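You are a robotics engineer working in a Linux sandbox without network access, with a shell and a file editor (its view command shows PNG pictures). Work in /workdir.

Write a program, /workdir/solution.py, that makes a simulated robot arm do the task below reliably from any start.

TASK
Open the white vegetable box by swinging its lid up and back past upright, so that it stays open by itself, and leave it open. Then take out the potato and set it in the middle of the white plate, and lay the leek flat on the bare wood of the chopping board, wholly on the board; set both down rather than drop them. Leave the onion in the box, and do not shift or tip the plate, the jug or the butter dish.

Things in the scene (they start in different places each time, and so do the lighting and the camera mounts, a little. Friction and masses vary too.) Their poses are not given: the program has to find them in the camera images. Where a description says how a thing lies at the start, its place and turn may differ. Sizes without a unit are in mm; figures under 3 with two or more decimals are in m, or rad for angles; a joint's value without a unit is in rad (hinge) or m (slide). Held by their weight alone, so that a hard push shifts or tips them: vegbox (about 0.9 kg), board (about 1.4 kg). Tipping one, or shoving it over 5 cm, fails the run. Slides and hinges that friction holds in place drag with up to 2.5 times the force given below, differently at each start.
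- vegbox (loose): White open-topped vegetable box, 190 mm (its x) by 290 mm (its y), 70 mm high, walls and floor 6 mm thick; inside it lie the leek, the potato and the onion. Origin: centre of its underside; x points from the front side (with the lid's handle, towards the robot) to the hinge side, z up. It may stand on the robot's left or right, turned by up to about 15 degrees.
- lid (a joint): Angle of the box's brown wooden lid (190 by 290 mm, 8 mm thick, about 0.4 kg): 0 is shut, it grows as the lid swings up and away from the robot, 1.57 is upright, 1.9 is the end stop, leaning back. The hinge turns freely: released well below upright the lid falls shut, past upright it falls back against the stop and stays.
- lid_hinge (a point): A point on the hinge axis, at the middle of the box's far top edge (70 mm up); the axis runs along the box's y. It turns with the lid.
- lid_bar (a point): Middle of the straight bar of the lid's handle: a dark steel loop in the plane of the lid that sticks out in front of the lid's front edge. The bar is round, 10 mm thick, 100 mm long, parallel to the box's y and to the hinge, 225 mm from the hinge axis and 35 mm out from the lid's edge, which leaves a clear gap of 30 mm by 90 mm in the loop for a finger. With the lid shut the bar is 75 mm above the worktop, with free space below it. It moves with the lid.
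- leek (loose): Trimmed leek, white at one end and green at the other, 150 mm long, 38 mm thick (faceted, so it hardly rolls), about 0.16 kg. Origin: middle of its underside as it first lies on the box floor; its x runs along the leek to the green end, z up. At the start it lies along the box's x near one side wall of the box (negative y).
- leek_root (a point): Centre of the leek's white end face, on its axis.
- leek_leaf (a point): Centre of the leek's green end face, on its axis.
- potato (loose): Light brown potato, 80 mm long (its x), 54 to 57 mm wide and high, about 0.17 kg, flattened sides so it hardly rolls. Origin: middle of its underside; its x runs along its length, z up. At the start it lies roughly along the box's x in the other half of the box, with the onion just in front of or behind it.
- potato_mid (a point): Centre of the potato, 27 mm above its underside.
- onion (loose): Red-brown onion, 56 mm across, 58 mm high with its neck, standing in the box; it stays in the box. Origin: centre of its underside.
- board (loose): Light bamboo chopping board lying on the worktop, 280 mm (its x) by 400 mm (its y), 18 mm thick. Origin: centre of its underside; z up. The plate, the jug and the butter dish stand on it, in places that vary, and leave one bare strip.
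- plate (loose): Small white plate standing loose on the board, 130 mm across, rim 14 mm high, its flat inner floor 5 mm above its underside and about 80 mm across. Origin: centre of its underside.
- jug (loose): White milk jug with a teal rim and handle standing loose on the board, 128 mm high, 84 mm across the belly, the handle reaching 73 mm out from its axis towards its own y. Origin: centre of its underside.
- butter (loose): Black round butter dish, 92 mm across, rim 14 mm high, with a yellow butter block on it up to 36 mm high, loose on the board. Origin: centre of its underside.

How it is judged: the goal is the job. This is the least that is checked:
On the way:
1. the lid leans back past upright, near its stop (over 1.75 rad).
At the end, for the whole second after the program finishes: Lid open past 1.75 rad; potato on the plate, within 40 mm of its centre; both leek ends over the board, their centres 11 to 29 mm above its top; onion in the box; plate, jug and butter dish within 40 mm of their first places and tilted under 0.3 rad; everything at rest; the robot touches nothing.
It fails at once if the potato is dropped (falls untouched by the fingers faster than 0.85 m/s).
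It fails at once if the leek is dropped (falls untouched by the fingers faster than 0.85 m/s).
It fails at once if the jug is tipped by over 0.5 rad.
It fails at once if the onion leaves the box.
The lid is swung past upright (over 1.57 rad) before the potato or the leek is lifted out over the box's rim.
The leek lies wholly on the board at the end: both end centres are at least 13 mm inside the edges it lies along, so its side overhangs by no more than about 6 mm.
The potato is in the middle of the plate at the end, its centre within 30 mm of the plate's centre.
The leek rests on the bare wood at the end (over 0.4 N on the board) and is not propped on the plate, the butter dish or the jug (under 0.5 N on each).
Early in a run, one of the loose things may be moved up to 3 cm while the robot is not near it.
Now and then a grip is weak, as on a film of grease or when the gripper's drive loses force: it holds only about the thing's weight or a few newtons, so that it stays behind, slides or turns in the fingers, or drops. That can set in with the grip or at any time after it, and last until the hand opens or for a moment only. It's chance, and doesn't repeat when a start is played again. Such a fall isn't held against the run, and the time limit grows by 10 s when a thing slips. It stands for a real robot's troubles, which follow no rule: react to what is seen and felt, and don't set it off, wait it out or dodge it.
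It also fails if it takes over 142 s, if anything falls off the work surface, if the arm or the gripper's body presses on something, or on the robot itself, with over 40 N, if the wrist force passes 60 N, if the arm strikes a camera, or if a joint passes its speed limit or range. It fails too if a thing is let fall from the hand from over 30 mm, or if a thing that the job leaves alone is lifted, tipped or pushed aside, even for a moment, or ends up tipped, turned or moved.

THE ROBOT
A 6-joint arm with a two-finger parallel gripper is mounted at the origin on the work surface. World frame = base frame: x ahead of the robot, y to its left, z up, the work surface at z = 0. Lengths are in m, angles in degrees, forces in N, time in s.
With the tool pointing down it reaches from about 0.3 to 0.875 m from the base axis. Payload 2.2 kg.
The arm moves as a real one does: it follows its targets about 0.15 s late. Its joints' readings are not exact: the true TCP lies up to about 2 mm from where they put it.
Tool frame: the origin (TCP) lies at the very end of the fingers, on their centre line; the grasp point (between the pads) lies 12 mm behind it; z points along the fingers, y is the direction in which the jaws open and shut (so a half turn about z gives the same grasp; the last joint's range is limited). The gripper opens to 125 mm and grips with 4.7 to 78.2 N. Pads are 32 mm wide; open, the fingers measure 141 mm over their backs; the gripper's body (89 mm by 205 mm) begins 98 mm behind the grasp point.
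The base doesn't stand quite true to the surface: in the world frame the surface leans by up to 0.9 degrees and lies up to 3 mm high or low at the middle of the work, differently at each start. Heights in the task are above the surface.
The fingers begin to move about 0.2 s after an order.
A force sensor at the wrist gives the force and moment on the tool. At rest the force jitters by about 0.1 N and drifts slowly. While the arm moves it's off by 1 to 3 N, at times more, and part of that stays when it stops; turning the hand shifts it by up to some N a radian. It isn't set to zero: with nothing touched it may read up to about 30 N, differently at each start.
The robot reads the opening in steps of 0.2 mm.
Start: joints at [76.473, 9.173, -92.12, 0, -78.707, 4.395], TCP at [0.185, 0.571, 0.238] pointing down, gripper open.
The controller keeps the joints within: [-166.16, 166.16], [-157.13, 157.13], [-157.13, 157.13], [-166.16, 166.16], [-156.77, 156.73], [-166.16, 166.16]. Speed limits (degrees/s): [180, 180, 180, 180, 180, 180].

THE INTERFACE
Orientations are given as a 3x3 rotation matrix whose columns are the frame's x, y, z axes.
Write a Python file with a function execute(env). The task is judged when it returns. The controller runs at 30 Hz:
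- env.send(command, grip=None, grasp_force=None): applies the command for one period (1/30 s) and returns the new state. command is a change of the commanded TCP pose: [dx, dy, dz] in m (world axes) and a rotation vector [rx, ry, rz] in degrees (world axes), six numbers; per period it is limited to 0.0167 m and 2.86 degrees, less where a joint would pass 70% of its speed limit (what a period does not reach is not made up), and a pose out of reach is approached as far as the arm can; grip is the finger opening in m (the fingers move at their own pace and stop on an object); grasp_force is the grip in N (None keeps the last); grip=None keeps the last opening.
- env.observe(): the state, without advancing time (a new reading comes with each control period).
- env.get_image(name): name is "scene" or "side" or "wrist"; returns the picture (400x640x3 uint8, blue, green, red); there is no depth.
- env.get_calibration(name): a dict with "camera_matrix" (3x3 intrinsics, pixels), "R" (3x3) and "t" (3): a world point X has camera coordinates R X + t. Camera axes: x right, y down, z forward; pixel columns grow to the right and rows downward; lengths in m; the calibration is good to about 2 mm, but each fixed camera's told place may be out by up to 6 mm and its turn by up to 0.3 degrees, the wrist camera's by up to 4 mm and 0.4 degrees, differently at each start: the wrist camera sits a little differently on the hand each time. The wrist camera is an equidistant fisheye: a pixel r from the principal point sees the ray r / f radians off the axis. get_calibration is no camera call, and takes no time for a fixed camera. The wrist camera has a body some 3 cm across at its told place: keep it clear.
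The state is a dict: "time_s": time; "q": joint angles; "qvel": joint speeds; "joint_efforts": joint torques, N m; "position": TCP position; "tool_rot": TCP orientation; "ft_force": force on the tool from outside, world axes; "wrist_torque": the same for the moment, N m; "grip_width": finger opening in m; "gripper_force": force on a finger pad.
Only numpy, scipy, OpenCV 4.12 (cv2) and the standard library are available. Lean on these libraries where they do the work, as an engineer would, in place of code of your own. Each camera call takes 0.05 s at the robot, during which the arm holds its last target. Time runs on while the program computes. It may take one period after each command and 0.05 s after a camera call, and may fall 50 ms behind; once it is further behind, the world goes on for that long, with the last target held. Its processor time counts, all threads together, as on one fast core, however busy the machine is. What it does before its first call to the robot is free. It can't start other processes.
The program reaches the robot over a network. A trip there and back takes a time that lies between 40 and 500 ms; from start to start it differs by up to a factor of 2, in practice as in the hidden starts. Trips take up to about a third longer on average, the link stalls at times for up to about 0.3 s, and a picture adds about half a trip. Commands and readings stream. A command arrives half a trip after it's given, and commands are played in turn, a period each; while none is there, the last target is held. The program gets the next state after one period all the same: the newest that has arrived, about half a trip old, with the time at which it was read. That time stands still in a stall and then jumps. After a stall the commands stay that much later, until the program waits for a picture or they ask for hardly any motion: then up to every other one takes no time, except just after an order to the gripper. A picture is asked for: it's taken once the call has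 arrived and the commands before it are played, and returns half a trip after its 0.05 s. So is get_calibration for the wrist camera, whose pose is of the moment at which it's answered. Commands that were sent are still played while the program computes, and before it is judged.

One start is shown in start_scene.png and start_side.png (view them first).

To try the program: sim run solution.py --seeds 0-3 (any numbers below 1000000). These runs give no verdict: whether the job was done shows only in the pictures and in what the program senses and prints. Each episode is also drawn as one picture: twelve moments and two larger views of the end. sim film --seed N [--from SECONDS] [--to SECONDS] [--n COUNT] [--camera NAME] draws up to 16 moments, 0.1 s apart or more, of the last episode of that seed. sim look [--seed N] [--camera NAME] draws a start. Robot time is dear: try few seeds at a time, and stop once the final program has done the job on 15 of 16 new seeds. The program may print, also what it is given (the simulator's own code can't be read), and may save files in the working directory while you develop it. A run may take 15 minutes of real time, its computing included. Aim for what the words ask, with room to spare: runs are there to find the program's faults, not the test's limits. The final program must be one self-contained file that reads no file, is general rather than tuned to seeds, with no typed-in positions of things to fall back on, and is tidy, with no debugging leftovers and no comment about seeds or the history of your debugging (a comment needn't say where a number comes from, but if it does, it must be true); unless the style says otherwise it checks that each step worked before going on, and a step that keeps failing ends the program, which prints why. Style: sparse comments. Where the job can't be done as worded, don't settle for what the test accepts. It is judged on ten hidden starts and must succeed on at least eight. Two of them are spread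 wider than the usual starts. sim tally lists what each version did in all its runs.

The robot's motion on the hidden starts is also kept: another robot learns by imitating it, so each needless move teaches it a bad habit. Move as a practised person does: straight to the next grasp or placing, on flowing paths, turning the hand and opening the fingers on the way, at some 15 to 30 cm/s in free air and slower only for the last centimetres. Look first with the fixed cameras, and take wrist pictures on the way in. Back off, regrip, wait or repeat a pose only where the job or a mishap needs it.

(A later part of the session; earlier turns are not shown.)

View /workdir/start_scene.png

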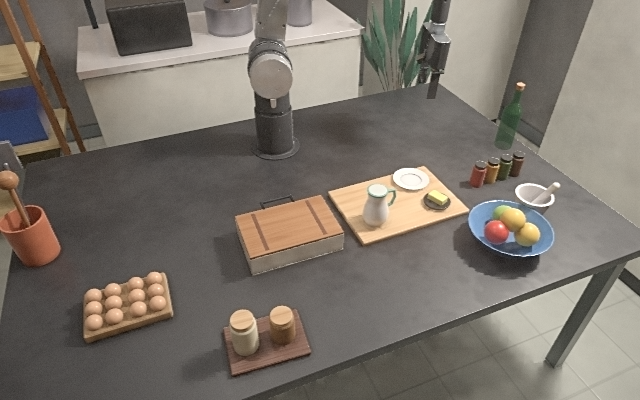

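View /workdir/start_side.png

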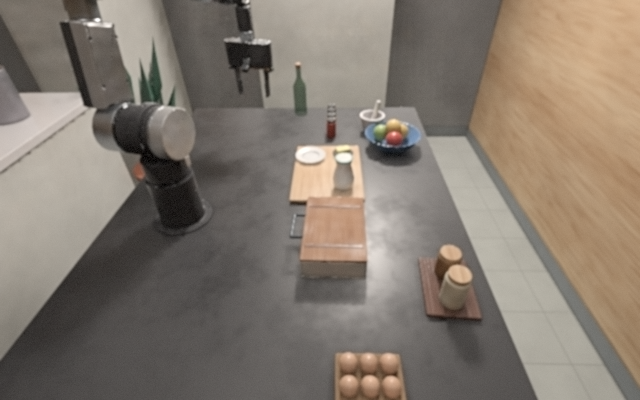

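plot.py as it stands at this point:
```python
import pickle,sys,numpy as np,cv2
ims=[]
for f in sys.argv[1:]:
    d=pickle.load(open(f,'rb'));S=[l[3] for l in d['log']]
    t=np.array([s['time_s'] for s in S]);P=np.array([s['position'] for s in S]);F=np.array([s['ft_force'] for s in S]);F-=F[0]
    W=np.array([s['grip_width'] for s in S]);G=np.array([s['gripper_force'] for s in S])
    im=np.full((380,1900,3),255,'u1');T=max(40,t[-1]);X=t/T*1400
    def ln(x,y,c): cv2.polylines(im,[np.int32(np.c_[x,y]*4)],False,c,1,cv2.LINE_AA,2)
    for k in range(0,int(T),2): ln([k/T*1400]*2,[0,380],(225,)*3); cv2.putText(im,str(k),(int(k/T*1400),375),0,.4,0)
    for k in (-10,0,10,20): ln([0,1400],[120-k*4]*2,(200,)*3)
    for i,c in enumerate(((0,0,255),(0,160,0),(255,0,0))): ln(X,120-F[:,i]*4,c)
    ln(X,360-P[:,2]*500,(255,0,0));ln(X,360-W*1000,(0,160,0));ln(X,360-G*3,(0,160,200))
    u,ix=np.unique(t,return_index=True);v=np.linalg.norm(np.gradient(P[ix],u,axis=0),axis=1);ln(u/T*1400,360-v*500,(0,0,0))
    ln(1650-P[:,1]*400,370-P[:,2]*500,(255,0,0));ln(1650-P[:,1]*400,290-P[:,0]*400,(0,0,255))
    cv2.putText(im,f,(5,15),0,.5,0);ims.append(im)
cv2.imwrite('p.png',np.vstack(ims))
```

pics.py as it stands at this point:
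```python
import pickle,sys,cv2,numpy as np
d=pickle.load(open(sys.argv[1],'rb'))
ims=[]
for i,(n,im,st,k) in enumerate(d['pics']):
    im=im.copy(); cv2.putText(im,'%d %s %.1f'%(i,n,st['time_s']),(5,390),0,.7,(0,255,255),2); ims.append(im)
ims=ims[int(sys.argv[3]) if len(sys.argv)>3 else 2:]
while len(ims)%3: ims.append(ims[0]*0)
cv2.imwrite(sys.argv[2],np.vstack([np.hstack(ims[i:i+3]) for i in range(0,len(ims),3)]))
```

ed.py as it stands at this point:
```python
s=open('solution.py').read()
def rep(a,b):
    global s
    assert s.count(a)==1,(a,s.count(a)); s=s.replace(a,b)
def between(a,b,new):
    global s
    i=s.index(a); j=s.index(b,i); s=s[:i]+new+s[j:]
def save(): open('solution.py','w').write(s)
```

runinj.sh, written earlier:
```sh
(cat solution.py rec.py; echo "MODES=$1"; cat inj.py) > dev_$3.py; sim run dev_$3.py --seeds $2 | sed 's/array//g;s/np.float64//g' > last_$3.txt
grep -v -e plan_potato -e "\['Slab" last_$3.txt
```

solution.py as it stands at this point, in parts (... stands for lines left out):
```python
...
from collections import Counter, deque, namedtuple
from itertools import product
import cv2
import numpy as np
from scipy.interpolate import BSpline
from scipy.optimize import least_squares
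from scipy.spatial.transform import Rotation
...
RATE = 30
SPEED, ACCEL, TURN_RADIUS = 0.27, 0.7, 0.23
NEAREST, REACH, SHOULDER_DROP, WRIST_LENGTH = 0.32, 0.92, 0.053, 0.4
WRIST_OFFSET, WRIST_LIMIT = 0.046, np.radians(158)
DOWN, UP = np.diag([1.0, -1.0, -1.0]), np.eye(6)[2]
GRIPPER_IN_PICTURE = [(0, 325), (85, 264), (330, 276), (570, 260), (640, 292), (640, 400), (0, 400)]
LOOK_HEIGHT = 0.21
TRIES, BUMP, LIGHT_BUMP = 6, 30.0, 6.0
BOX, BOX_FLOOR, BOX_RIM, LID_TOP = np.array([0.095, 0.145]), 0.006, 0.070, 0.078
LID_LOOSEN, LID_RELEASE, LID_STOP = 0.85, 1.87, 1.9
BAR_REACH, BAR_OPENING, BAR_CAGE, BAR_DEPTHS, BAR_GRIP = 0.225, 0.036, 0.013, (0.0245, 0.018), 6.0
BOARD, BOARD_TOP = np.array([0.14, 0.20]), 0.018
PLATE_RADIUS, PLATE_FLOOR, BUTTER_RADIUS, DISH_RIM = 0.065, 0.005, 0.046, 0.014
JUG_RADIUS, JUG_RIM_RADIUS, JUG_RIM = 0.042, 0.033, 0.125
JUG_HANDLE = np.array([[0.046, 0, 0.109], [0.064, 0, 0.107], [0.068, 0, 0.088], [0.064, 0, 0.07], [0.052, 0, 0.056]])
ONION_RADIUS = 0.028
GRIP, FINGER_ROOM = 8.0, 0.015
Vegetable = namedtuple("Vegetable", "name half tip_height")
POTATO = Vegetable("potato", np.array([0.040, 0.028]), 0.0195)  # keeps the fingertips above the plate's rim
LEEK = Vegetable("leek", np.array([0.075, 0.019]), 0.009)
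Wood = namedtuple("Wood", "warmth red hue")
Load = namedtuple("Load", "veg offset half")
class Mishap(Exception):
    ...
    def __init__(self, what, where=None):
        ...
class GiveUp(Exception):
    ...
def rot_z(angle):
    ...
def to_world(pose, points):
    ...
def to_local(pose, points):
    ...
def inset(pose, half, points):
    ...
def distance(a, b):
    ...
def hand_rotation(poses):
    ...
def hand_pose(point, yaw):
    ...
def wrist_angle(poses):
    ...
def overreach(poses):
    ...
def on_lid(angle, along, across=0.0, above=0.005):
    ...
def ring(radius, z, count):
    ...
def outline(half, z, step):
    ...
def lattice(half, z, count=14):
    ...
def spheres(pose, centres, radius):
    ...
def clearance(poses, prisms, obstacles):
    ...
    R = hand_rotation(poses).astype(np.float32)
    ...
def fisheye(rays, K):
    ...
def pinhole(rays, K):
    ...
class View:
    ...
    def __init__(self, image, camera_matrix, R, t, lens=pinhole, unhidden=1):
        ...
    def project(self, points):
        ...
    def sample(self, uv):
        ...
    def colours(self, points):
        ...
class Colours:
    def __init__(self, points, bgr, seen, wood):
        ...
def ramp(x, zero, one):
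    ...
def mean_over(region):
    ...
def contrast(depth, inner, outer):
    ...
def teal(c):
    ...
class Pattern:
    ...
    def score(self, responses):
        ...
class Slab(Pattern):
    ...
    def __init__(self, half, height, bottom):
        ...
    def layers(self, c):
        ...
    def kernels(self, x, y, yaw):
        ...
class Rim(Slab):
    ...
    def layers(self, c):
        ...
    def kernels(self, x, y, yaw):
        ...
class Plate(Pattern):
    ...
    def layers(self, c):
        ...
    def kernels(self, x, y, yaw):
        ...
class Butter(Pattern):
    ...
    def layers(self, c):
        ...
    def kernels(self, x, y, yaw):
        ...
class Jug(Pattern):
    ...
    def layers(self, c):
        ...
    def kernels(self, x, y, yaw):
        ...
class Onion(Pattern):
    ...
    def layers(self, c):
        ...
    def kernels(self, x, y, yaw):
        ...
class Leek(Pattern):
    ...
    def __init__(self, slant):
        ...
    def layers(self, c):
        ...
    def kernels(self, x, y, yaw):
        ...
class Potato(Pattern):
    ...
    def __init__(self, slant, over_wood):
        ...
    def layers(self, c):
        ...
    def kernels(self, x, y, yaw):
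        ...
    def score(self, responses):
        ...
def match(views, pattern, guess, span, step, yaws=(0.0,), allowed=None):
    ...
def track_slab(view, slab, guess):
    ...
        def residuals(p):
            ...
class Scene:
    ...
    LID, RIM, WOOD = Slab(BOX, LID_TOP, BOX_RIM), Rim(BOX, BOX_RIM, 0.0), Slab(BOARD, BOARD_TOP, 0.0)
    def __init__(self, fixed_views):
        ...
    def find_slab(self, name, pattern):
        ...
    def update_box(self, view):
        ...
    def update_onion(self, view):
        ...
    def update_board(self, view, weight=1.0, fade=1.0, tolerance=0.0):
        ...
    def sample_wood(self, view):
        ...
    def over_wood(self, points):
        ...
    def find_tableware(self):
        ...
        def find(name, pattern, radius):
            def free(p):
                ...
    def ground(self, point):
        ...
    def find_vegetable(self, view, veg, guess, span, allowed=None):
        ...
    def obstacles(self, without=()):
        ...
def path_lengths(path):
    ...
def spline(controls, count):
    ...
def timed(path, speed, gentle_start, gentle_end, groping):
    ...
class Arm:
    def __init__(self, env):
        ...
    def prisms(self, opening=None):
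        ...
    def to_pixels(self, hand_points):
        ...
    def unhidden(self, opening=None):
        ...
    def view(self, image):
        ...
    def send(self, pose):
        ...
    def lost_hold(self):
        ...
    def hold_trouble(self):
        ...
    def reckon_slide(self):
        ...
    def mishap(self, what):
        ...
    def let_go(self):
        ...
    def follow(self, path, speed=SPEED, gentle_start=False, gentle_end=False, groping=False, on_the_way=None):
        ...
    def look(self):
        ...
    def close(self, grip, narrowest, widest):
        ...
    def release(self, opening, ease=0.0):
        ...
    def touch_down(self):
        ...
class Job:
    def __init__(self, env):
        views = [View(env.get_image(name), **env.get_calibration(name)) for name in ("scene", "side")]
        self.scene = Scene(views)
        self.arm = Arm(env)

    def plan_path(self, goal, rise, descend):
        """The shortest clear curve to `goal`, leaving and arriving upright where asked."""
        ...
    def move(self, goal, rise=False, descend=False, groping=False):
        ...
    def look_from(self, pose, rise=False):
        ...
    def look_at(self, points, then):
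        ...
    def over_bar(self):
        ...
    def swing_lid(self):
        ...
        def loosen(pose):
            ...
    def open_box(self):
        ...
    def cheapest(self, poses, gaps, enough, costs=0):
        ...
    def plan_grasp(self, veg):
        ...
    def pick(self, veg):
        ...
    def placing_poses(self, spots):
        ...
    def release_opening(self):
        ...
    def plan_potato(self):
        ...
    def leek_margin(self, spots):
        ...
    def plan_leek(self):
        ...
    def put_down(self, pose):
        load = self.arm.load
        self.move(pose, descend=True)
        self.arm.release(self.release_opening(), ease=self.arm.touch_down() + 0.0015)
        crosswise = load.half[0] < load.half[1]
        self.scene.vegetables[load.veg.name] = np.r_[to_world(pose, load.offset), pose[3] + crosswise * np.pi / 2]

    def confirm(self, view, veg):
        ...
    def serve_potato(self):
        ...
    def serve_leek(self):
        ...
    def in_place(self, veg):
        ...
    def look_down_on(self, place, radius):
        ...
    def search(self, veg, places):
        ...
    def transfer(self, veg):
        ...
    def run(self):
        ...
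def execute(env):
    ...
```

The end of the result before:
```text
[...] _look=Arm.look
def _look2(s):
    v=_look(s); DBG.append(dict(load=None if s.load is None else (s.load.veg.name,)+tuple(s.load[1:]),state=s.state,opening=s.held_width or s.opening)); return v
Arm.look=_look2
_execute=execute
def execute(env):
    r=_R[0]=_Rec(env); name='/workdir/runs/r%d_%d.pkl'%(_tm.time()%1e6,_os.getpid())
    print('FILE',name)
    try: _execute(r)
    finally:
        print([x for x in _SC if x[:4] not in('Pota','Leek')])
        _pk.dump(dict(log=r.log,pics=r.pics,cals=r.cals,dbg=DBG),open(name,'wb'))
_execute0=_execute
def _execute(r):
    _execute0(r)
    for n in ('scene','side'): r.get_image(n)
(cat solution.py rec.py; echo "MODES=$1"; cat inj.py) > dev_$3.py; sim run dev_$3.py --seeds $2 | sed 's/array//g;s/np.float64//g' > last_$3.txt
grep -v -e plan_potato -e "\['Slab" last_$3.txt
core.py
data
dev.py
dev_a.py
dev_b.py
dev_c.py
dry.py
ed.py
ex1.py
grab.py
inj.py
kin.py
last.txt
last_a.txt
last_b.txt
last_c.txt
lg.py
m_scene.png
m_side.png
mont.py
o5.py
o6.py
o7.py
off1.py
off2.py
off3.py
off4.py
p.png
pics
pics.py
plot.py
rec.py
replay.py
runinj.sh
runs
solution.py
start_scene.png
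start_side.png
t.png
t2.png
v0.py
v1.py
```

```bash
cd /workdir && cat inj.py; cat solution.py rec.py > dev.py; sim run dev.py --seeds 17-18 | sed 's/array//g;s/np.float64//g' > last.txt; grep -v -e plan_potato -e "\['Slab" last.txt; python3 plot.py $(grep FILE last.txt | awk '{print $2}')
```

```bash
cd /workdir && sh runinj.sh "[('potato','box'),('leek','board')]" 19 a
```

```text

_send=Arm.send; _I=dict(done=False,left=0)
_jinit=Job.__init__
def _ji(s,env):
    _jinit(s,env); _I['job']=s
    _I['mode']=MODES[int(abs(env.get_calibration('scene')['t'][0])*1e6)%len(MODES)]; print('INJECT',_I['mode'])
Job.__init__=_ji
def _send2(a,pose):
    sc=_I['job'].scene; who,where=_I['mode']; p=pose[:3]
    if not _I['done'] and a.closed and a.held_width:
        name=a.load.veg.name if a.load else 'lid'
        hit=dict(lid=p[2]>.16,box=p[2]>.1,table=inset(sc.box,BOX,p)<-.03,board=inset(sc.board,BOARD,p)>.0,low=inset(sc.board,BOARD,p)>0 and p[2]<.1)[where]
        if name==who and hit: _I.update(done=True,left=11 if name=='lid' else 5); print('%5.1f'%_now(),'INJECTED at',p)
    if _I['left']:
        _I['left']-=1; o,h=a.opening,a.held_width; a.closed=False; a.opening=h+.02; _send(a,pose); a.closed=True; a.opening=o
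    else: _send(a,pose)
Arm.send=_send2
seed 17: ran (39.58 s, 0.3 s of it while the program computed)
  peaks (forces smoothed over 0.04 s; joint_speed as a share of its limit): {'wrist_N': 11.87, 'joint_speed': 0.38}
  printed:
    FILE /workdir/runs/r216163_29753.pkl
      5.9 update_box (([ 0.5508, -0.1878,  0.0019, -0.0711]), 0.0, 'Slab 0.57')
      8.3 close (0.0095, ([-3.7,  1.2,  4.4]), ([ 0.4211, -0.1786,  0.0524,  1.4997,  0.    ,  0.    ]))
     14.5 update_box (([ 0.5515, -0.1894, -0.0007, -0.0787]), 1.9, 'Rim 0.53')
     14.6 find_vegetable ('potato', ([ 0.601 , -0.1264,  0.0053, -0.0349]), 'd_guess 0.0801', 'Potato 0.81')
     14.6 find_vegetable ('leek', ([ 0.541 , -0.2689,  0.0053, -0.1396]), 'd_guess 0.0802', 'Leek 0.86')
     17.0 close (0.0542, ([ 0.6,  0.1, -0.1]), ([ 0.601 , -0.1264,  0.0248, -0.0349, -0.06  ,  0.    ]))
     20.3 update_board (([0.4417, 0.3099, 0.0046, 0.0146]), ([ 0.069,  0.114,  0.065, -0.028, -0.063,  0.113]), 35)
     23.7 touch_down ((0.0016), ([-0.7, -0.8,  1.2]), ([0.5067, 0.2832, 0.0452]), ([ 0.5067,  0.2829,  0.0436,  0.8715, -0.0575,  0.0005]))
     26.6 update_board (([0.4417, 0.3099, 0.0046, 0.0146]), ([ 0.069,  0.114,  0.065, -0.028, -0.063,  0.113]), 105)
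     26.6 find_vegetable ('potato', ([0.5112, 0.2859, 0.0276, 0.8203]), 'd_guess 0.0054', 'Potato 0.72')
     26.7 find_vegetable ('leek', ([ 0.5425, -0.2734,  0.0053, -0.1396]), 'd_guess 0.0047', 'Leek 0.81')
     30.0 close (0.038, ([-0.4,  0.4,  0.4]), ([ 0.541 , -0.2689,  0.0143, -0.1396,  0.    ,  0.    ]))
     30.0 plan_leek (([ 0.0007, -0.143 ,  0.027 ]), ([ 0.4445,  0.1669,  0.0316, -0.1154,  0.    ,  0.    ]), 'gap 0.0248 edge 0.0284')
     34.3 touch_down ((0.0018), ([ 0. , -0.2,  3.3]), ([0.445 , 0.1665, 0.0311]), ([ 0.4445,  0.1669,  0.0293, -0.1154,  0.    ,  0.    ]))
     36.6 find_vegetable ('leek', ([ 0.4475,  0.1654,  0.0226, -0.1047]), 'd_guess 0.0034', 'Leek 0.87')
    done: lid open, potato on the plate, leek on the board
seed 18: ran (35.46 s, 0.22 s of it while the program computed)
  peaks (forces smoothed over 0.04 s; joint_speed as a share of its limit): {'wrist_N': 14.94, 'joint_speed': 0.42}
  printed:
    FILE /workdir/runs/r216163_29754.pkl
      4.9 update_box (([ 0.6155,  0.1239,  0.007 , -0.2119]), 0.0, 'Slab 0.50')
      7.0 close (0.0098, ([-1.8,  1.2,  0.5]), ([0.4884, 0.1512, 0.0575, 1.3589, 0.    , 0.    ]))
     13.2 update_box (([ 0.6216,  0.125 ,  0.0046, -0.2218]), 1.9, 'Rim 0.52')
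     13.2 find_vegetable ('potato', ([0.5931, 0.191 , 0.0106, 3.0194]), 'd_guess 0.0719', 'Potato 0.80')
     13.4 find_vegetable ('leek', ([0.6006, 0.0485, 0.0106, 6.1261]), 'd_guess 0.0793', 'Leek 0.85')
     15.7 close (0.0546, ([ 0.5,  0.6, -0.2]), ([ 0.5931,  0.191 ,  0.0301, -0.1222,  0.    ,  0.    ]))
     18.7 update_board (([ 0.5819, -0.2791,  0.0014,  0.0113]), ([ 0.066, -0.111, -0.063,  0.139,  0.061,  0.106]), 95)
     21.0 touch_down ((0.0038), ([-4.9,  1.1, 14.4]), ([ 0.5188, -0.1425,  0.0467]), ([ 0.5169, -0.1411,  0.0429, -0.0985,  0.0012, -0.0007]))
     23.5 update_board (([ 0.5819, -0.2791,  0.0014,  0.0113]), ([ 0.066, -0.113, -0.063,  0.139,  0.061,  0.106]), 95)
     23.6 find_vegetable ('potato', ([ 0.5184, -0.1441,  0.0244, -0.1047]), 'd_guess 0.0034', 'Potato 0.81')
     23.6 find_vegetable ('leek', ([0.6051, 0.047 , 0.0106, 6.161 ]), 'd_guess 0.0047', 'Leek 0.79')
     26.3 close (0.038, ([-2.3, -0.2,  0.2]), ([ 0.6006,  0.0485,  0.0196, -0.1571,  0.    ,  0.    ]))
     26.3 plan_leek (([-0.0471, -0.017 ,  0.027 ]), ([ 0.5349, -0.2966,  0.0284, -0.7741,  0.    ,  0.    ]), 'gap 0.0275 edge 0.0264')
     30.4 touch_down ((0.005), ([-2.7,  2.5, 14.7]), ([ 0.5378, -0.2976,  0.0329]), ([ 0.5349, -0.2966,  0.0275, -0.7741,  0.    ,  0.    ]))
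     32.6 find_vegetable ('leek', ([ 0.5364, -0.2966,  0.0194,  5.4978]), 'd_guess 0.0015', 'Leek 0.85')
    done: lid open, potato on the plate, leek on the board
seed 17 drawn, picture: /workdir/pics/film_46_17.png
seed 18 drawn, picture: /workdir/pics/film_46_18.png
2 run
```

```text
seed 19: ran (46.6 s, 0.5 s of it while the program computed)
  peaks (forces smoothed over 0.04 s; joint_speed as a share of its limit): {'wrist_N': 16.84, 'joint_speed': 0.43}
  printed:
    FILE /workdir/runs/r216213_31728.pkl
    INJECT ('potato', 'box')
      4.3 update_box (([ 0.5149,  0.1317,  0.0006, -0.2253]), 0.0, 'Slab 0.58')
      6.5 close (0.0091, ([-0.1,  0.2,  0.5]), ([0.3881, 0.1607, 0.0511, 1.3455, 0.    , 0.    ]))
     12.6 update_box (([ 0.5166,  0.1339, -0.0015, -0.2345]), 1.9, 'Rim 0.45')
     12.7 find_vegetable ('potato', ([0.4881, 0.2014, 0.0045, 2.8798]), 'd_guess 0.0733', 'Potato 0.77')
     12.7 find_vegetable ('leek', ([0.5091, 0.0664, 0.0045, 6.0214]), 'd_guess 0.0679', 'Leek 0.86')
     15.0 close (0.0542, ([-0.9, -0.8,  0.5]), ([ 0.4881,  0.2014,  0.024 , -0.2618,  0.    ,  0.    ]))
     15.6 INJECTED at [0.4876 0.1993 0.1053]
    potato: it slipped out of the fingers
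     18.6 find_vegetable ('potato', ([0.496 , 0.192 , 0.0045, 2.9496]), 'd_guess 0.1076', 'Potato 0.74')
     18.7 update_box (([ 0.5189,  0.1334,  0.0007, -0.2353]), 1.9, 'Rim 0.48')
     18.7 find_vegetable ('potato', ([0.496 , 0.192 , 0.0067, 2.9496]), 'd_guess 0.0000', 'Potato 0.75')
     18.8 find_vegetable ('leek', ([0.5106, 0.0664, 0.0067, 6.0563]), 'd_guess 0.0015', 'Leek 0.86')
     21.3 close (0.054, ([-0.8,  1.1,  0. ]), ([ 0.496 ,  0.192 ,  0.0262, -0.192 ,  0.    ,  0.    ]))
     25.0 update_board (([ 0.4452, -0.2743, -0.0055,  0.0019]), ([-0.07 ,  0.117,  0.058, -0.103,  0.062,  0.11 ]), 85)
     27.1 touch_down ((0.0036), ([-0.2,  1.6,  7.5]), ([ 0.5036, -0.3789,  0.0398]), ([ 0.5032, -0.3773,  0.0361, -0.1978, -0.0008,  0.0004]))
     29.8 update_board (([ 0.4452, -0.2743, -0.0055,  0.0019]), ([-0.07 ,  0.117,  0.058, -0.103,  0.062,  0.11 ]), 85)
     29.8 find_vegetable ('potato', ([ 0.4987, -0.3803,  0.0175,  2.9496]), 'd_guess 0.0054', 'Potato 0.84')
     29.8 find_vegetable ('leek', ([0.5091, 0.0679, 0.0067, 6.0563]), 'd_guess 0.0021', 'Leek 0.85')
     32.9 close (0.038, ([-1.6,  0. ,  1.5]), ([ 0.5106,  0.0664,  0.0157, -0.2269,  0.    ,  0.    ]))
     32.9 plan_leek (([-0.0629, -0.029 ,  0.027 ]), ([ 0.3824, -0.3034,  0.0215, -1.4389,  0.    ,  0.    ]), 'gap 0.0258 edge 0.0486')
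    leek: it slipped out of the fingers
     35.4 find_vegetable ('leek', ([0.5081, 0.0679, 0.0067, 6.0563]), 'd_guess 0.0342', 'Leek 0.88')
     35.4 update_box (([ 0.5182,  0.1333,  0.0001, -0.2328]), 1.9, 'Rim 0.44')
     35.4 find_vegetable ('leek', ([0.5081, 0.0679, 0.0061, 6.0563]), 'd_guess 0.0000', 'Leek 0.88')
     37.8 close (0.038, ([-1.3, -0.5,  2.3]), ([ 0.5081,  0.0679,  0.0151, -0.2269,  0.    ,  0.    ]))
     37.8 plan_leek (([-0.0629, -0.029 ,  0.027 ]), ([ 0.3824, -0.3034,  0.0215, -1.4389,  0.    ,  0.    ]), 'gap 0.0258 edge 0.0486')
     41.8 touch_down ((0.0037), ([-0.6,  0.8,  4.9]), ([ 0.3834, -0.304 ,  0.0242]), ([ 0.3824, -0.3034,  0.0205, -1.4389,  0.    ,  0.    ]))
     44.1 find_vegetable ('leek', ([ 0.3854, -0.3034,  0.0125,  4.8346]), 'd_guess 0.0030', 'Leek 0.87')
    done: lid open, potato on the plate, leek on the board
seed 19 drawn, picture: /workdir/pics/film_47_19.png
1 run
```

View /workdir/pics/film_46_17.png

```bash
cd /workdir && python3 pics.py runs/r216163_29753.pkl t.png; cat replay.py | head -60
```

View /workdir/t.png

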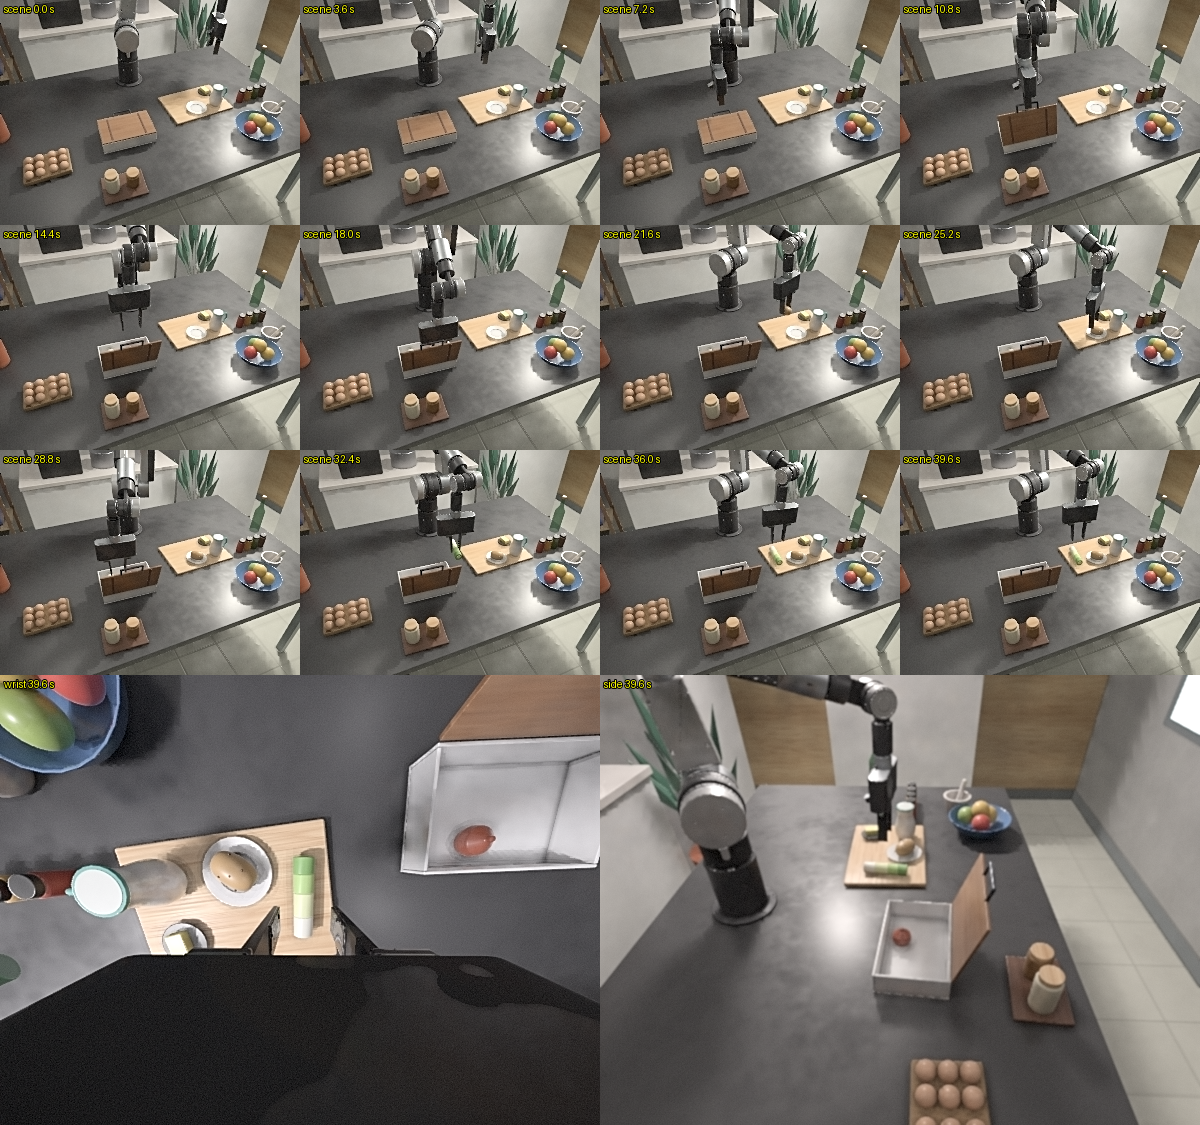

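```text
from off1 import *
import sys
class Fake:
    def __init__(s,d): s.c=[x for x in d['cals'] if x[0]=='wrist'][0]
    def get_calibration(s,n): return s.c[1]
    def observe(s): return s.c[2]
def load(f):
    d=pickle.load(open(f,'rb')); arm=Arm(Fake(d))
    fixed=[View(d['pics'][i][1],**d['cals'][i][1]) for i in (0,1)]
    vs=[]
    for p,g in zip([p for p in d['pics'] if p[0]=='wrist'],d['dbg']):
        arm.state=g['state']; arm.opening=g.get('opening',g['state']['grip_width']); l=g['load']
        arm.load=l and Load(POTATO if l[0]=='potato' else LEEK,*l[1:3])
        vs.append((arm.view(p[1]),p[1],arm.load,g['state']))
    return d,fixed,vs,arm
if __name__=='__main__':
  ims=[]
  for f in sys.argv[1:]:
    d,fixed,vs,arm=load(f); sc=Scene(fixed)
    for i,(v,im,l,st) in enumerate(vs[:4]):
        SC.clear()
        if i==1: sc.lid_angle=1.9
        if i<2: sc.update_box(v)
        if i==1:
            sc.update_onion(v); sc.views.append((v,.5))
            for veg in (POTATO,LEEK): sc.vegetables[veg.name]=sc.find_vegetable(v,veg,sc.box,.13,lambda p: inset(sc.box,BOX,p)>.015)
        if i>=2: sc.update_board(v,.01*(i-2))
        print(i,sc.box,SC)
        if i: ims.append(draw(v,sc,im)[:620,100:1050])
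    if d['pics'][-2][0]=='scene': ims.append(cv2.resize(np.vstack([d['pics'][0][1][140:260,150:517],d['pics'][-2][1][140:260,150:517]]),(950,620),interpolation=cv2.INTER_CUBIC))
  tile(ims,2,'t.png')
```

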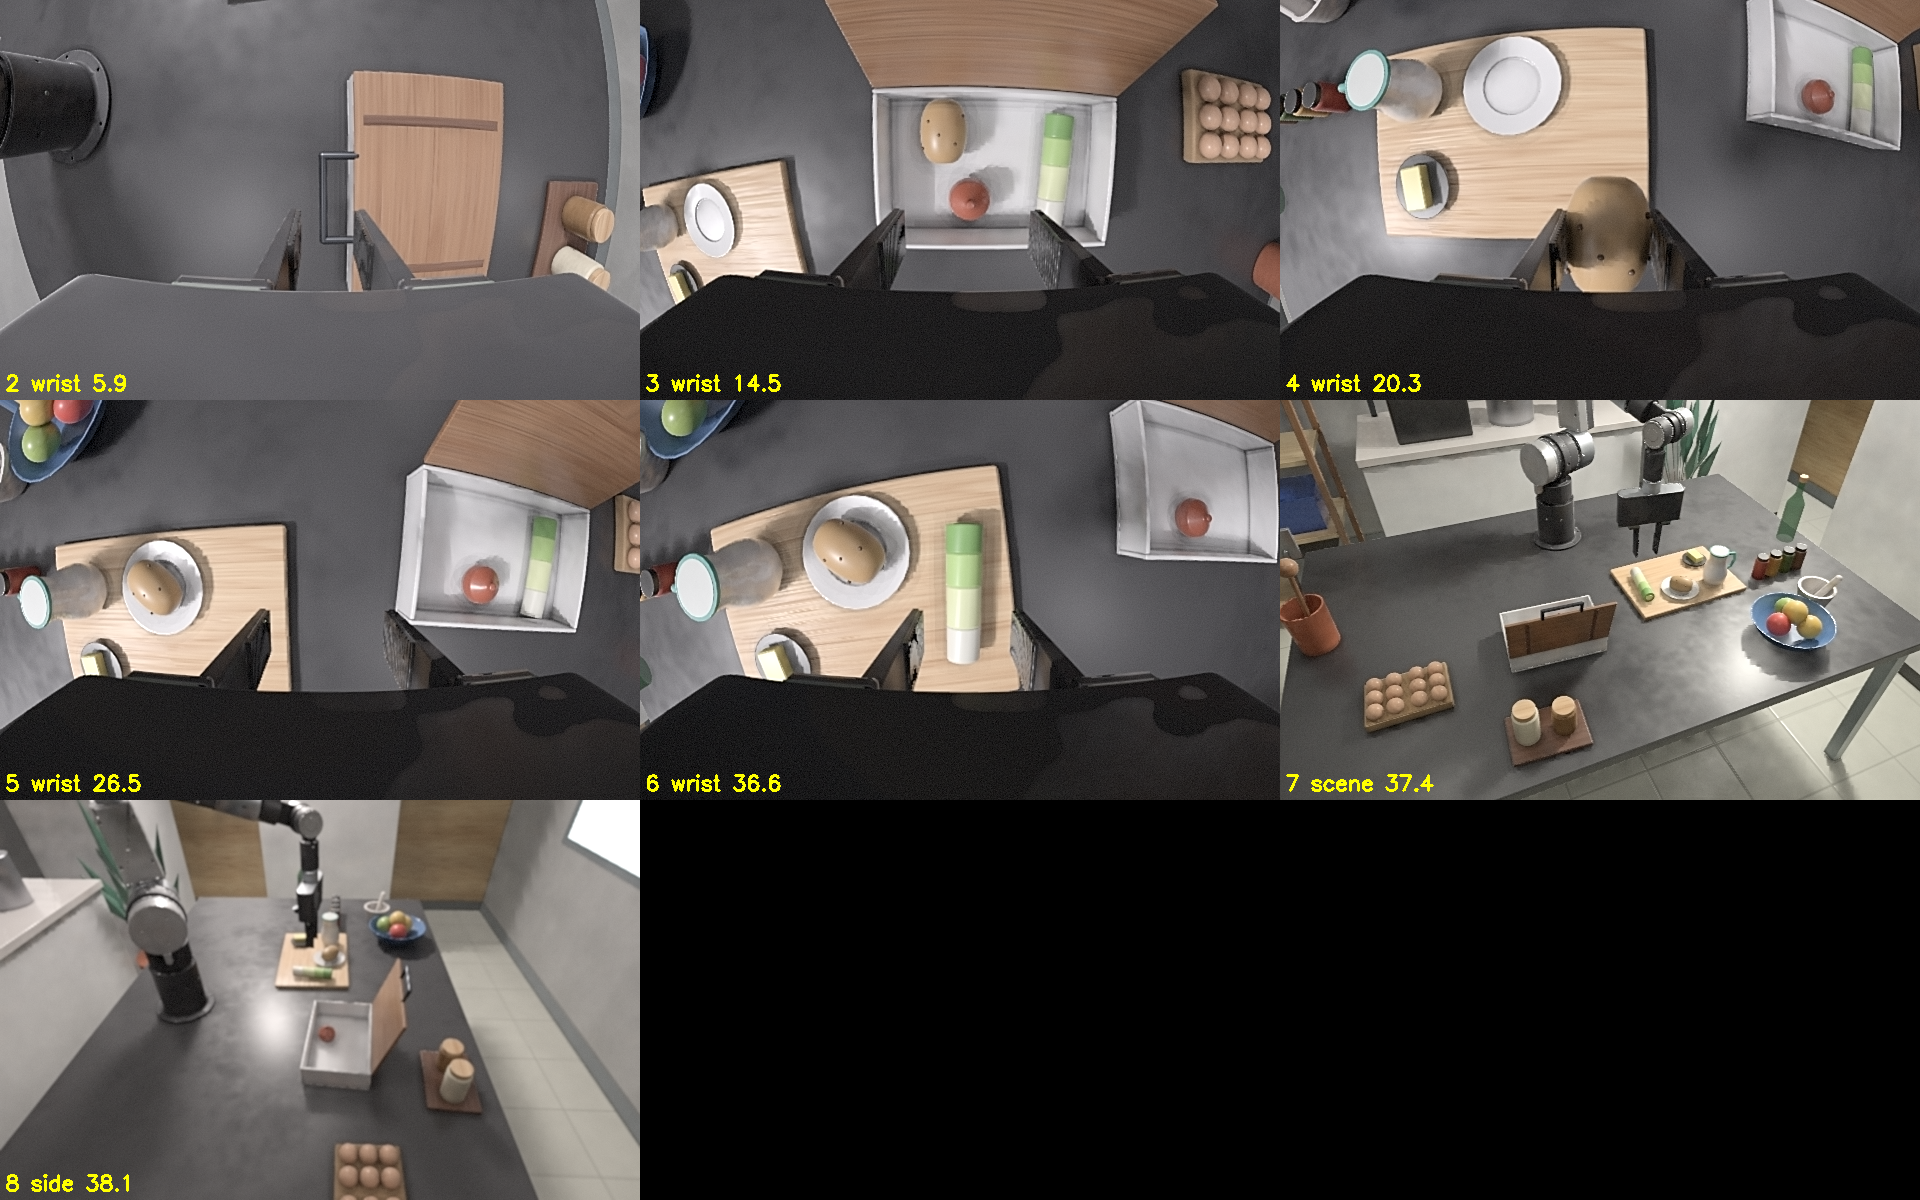

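```bash
cd /workdir && cat > e1.py <<'EOF'
from ed import *
rep('''        self.arm = Arm(env)

    def plan_path''','''        self.arm = Arm(env)
        self.felt_height = 0.0  # how much higher than it looked the board was felt to be

    def plan_path''')
rep('''        load = self.arm.load
        self.move(pose, descend=True)
        self.arm.release(self.release_opening(), ease=self.arm.touch_down() + 0.0015)
''','''        arm, load = self.arm, self.arm.load
        self.move(pose + UP * self.felt_height, descend=True)
        overshoot = arm.touch_down()
        self.felt_height = np.clip(arm.target[2] + overshoot - pose[2] + 0.001, 0, 0.006)
        arm.release(self.release_opening(), ease=overshoot + 0.0015)
''')
save()
EOF
python3 e1.py; sed -i 's/groping/wary/g' solution.py; grep -n wary solution.py; python3 -m pyflakes solution.py 2>&1 | head; awk 'length>125{print FILENAME": "FNR": "length}' solution.py
sh runinj.sh "[('leek','board')]" 20 a
```

```bash
cd /workdir && sh runinj.sh "[('lid','lid')]" 21 c
```

```text
525:def timed(path, speed, gentle_start, gentle_end, wary):
536:    if wary:
619:    def follow(self, path, speed=SPEED, gentle_start=False, gentle_end=False, wary=False, on_the_way=None):
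620:        poses = timed(path, speed, gentle_start, gentle_end, wary)
631:            if np.median(forces[-3:]) > np.median(forces) + (LIGHT_BUMP if wary else BUMP):
731:    def move(self, goal, rise=False, descend=False, wary=False):
734:        self.arm.follow(path, gentle_start=rise and bool(self.arm.load), gentle_end=descend, wary=wary)
848:        self.move(pose, descend=True, wary=room < 0.006 or inset(self.scene.box, BOX, pose) < 0)
solution.py: 198: 134
solution.py: 747: 127
solution.py: 756: 133
solution.py: 885: 129
seed 20: ran (48.08 s, 0.35 s of it while the program computed)
  peaks (forces smoothed over 0.04 s; joint_speed as a share of its limit): {'wrist_N': 15.32, 'joint_speed': 0.45}
  printed:
    FILE /workdir/runs/r216321_684.pkl
    INJECT ('leek', 'board')
      4.9 update_box (([0.613 , 0.1083, 0.0011, 0.0194]), 0.0, 'Slab 0.57')
      7.1 close (0.0091, ([-2.2, -0.2,  1.8]), ([0.4831, 0.1058, 0.0516, 1.5902, 0.    , 0.    ]))
     13.3 update_box (([0.614 , 0.1091, 0.0007, 0.0173]), 1.9, 'Rim 0.54')
     13.3 find_vegetable ('potato', ([0.6545, 0.1451, 0.0067, 0.0698]), 'd_guess 0.0542', 'Potato 0.82')
     13.3 find_vegetable ('leek', ([0.6155, 0.0356, 0.0067, 0.    ]), 'd_guess 0.0735', 'Leek 0.83')
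     15.7 close (0.0542, ([-2. , -0.7, -0.3]), ([ 0.6545,  0.1451,  0.0262,  0.0698, -0.06  ,  0.    ]))
     19.4 update_board (([ 0.4404, -0.2882,  0.0008,  0.1004]), ([ 0.064, -0.112,  0.063,  0.099, -0.07 ,  0.108]), 110)
     21.8 touch_down ((0.0019), ([2.2, 0. , 4. ]), ([ 0.4938, -0.1837,  0.0436]), ([ 0.4934, -0.1832,  0.0417,  0.1014, -0.0584, -0.0006]))
     24.4 update_board (([ 0.4404, -0.2882,  0.0008,  0.1004]), ([ 0.064, -0.112,  0.063,  0.099, -0.07 ,  0.108]), 110)
     24.4 find_vegetable ('potato', ([ 0.4919, -0.1847,  0.0238,  0.1222]), 'd_guess 0.0021', 'Potato 0.79')
     24.5 find_vegetable ('leek', ([0.6185, 0.0371, 0.0067, 0.    ]), 'd_guess 0.0034', 'Leek 0.83')
     27.4 close (0.038, ([-1.2, -0.5,  1.4]), ([0.6155, 0.0356, 0.0157, 0.    , 0.    , 0.    ]))
     27.4 plan_leek (([-0.0371,  0.005 ,  0.027 ]), ([ 0.403 , -0.2869,  0.0278,  0.0354,  0.    ,  0.    ]), 'gap 0.0183 edge 0.0268')
     28.7 INJECTED at [ 0.5375 -0.0829  0.1493]
    leek: it slipped out of the fingers
     31.8 find_vegetable ('leek', ([ 0.6218, -0.0544,  0.0007, -0.0349]), 'd_guess 0.1674', 'Leek 0.61')
     33.8 find_vegetable ('leek', ([ 0.6173, -0.0574,  0.0007,  0.0349]), 'd_guess 0.0054', 'Leek 0.65')
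     33.9 update_box (([ 0.6148,  0.1118, -0.0009,  0.0174]), 1.9, 'Rim 0.43')
     33.9 find_vegetable ('potato', None, 'd_guess -1.0000', 'Potato 0.01')
     33.9 find_vegetable ('leek', ([ 0.6173, -0.0574, -0.    ,  0.0349]), 'd_guess 0.0000', 'Leek 0.65')
     39.7 close (0.0443, ([-0.4,  2.6,  2.9]), ([ 0.6173, -0.0574,  0.009 ,  0.0349,  0.    ,  0.    ]))
     39.7 plan_leek (([-0.0371,  0.005 ,  0.027 ]), ([ 0.403 , -0.2869,  0.0278,  0.0354,  0.    ,  0.    ]), 'gap 0.0183 edge 0.0268')
     43.1 touch_down ((0.0031), ([ 0.6,  2.2, 11.2]), ([ 0.4039, -0.2871,  0.0309]), ([ 0.403 , -0.2869,  0.0278,  0.0354,  0.    ,  0.    ]))
     45.3 find_vegetable ('leek', ([ 0.3955, -0.2869,  0.0188,  0.0349]), 'd_guess 0.0075', 'Leek 0.86')
    done: lid open, potato on the plate, leek on the board
seed 20 drawn, picture: /workdir/pics/film_48_20.png
1 run
```

```text
seed 21: ran (36.98 s, 0.28 s of it while the program computed)
  peaks (forces smoothed over 0.04 s; joint_speed as a share of its limit): {'wrist_N': 11.16, 'joint_speed': 0.37}
  printed:
    FILE /workdir/runs/r216392_1757.pkl
    INJECT ('lid', 'lid')
      5.5 update_box (([ 0.4401, -0.3279,  0.003 , -0.2013]), 0.0, 'Slab 0.57')
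      7.6 close (0.0091, ([ 0.1, -0.7,  1. ]), ([ 0.3128, -0.3019,  0.0535,  1.3695,  0.    ,  0.    ]))
      8.4 INJECTED at [ 0.345  -0.3085  0.1654]
     13.7 update_box (([ 0.4551, -0.336 ,  0.004 , -0.1988]), 1.9, 'Rim 0.51')
     13.8 find_vegetable ('potato', ([ 0.5091, -0.2775,  0.01  ,  2.8798]), 'd_guess 0.0796', 'Potato 0.82')
     13.8 find_vegetable ('leek', ([ 0.4431, -0.417 ,  0.01  , -0.1396]), 'd_guess 0.0819', 'Leek 0.82')
     16.0 close (0.0542, ([0.5, 0.9, 0.5]), ([ 0.5091, -0.2775,  0.0295, -0.2618, -0.06  ,  0.    ]))
     19.3 update_board (([ 0.5097,  0.3199, -0.004 , -0.0756]), ([ 0.066,  0.123, -0.021,  0.011,  0.066, -0.112]), 85)
     21.3 touch_down ((0.0036), ([-0.6,  0.8,  5.3]), ([0.49  , 0.3341, 0.0413]), ([ 0.4897,  0.3329,  0.0377,  0.1724, -0.0577,  0.0013]))
     24.2 update_board (([ 0.5097,  0.3199, -0.004 , -0.0756]), ([ 0.066,  0.123, -0.021,  0.011,  0.066, -0.112]), 85)
     24.3 find_vegetable ('potato', ([0.4927, 0.3374, 0.019 , 0.1571]), 'd_guess 0.0054', 'Potato 0.81')
     24.3 find_vegetable ('leek', ([ 0.4431, -0.423 ,  0.01  , -0.1047]), 'd_guess 0.0060', 'Leek 0.63')
     27.8 close (0.038, ([-1.1, -0.7,  1. ]), ([ 0.4431, -0.417 ,  0.019 , -0.1396,  0.    ,  0.    ]))
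     27.8 plan_leek (([-0.0521, -0.114 ,  0.027 ]), ([ 0.4491,  0.2102,  0.023 , -0.861 ,  0.    ,  0.    ]), 'gap 0.0199 edge 0.0195')
     32.4 touch_down ((0.0014), ([-0.7, -0.8,  3.6]), ([0.4497, 0.2097, 0.0266]), ([ 0.4491,  0.2102,  0.0252, -0.861 ,  0.    ,  0.    ]))
     34.6 find_vegetable ('leek', ([0.4476, 0.2102, 0.014 , 5.428 ]), 'd_guess 0.0015', 'Leek 0.87')
    done: lid open, potato on the plate, leek on the board
seed 21 drawn, picture: /workdir/pics/film_49_21.png
1 run
```

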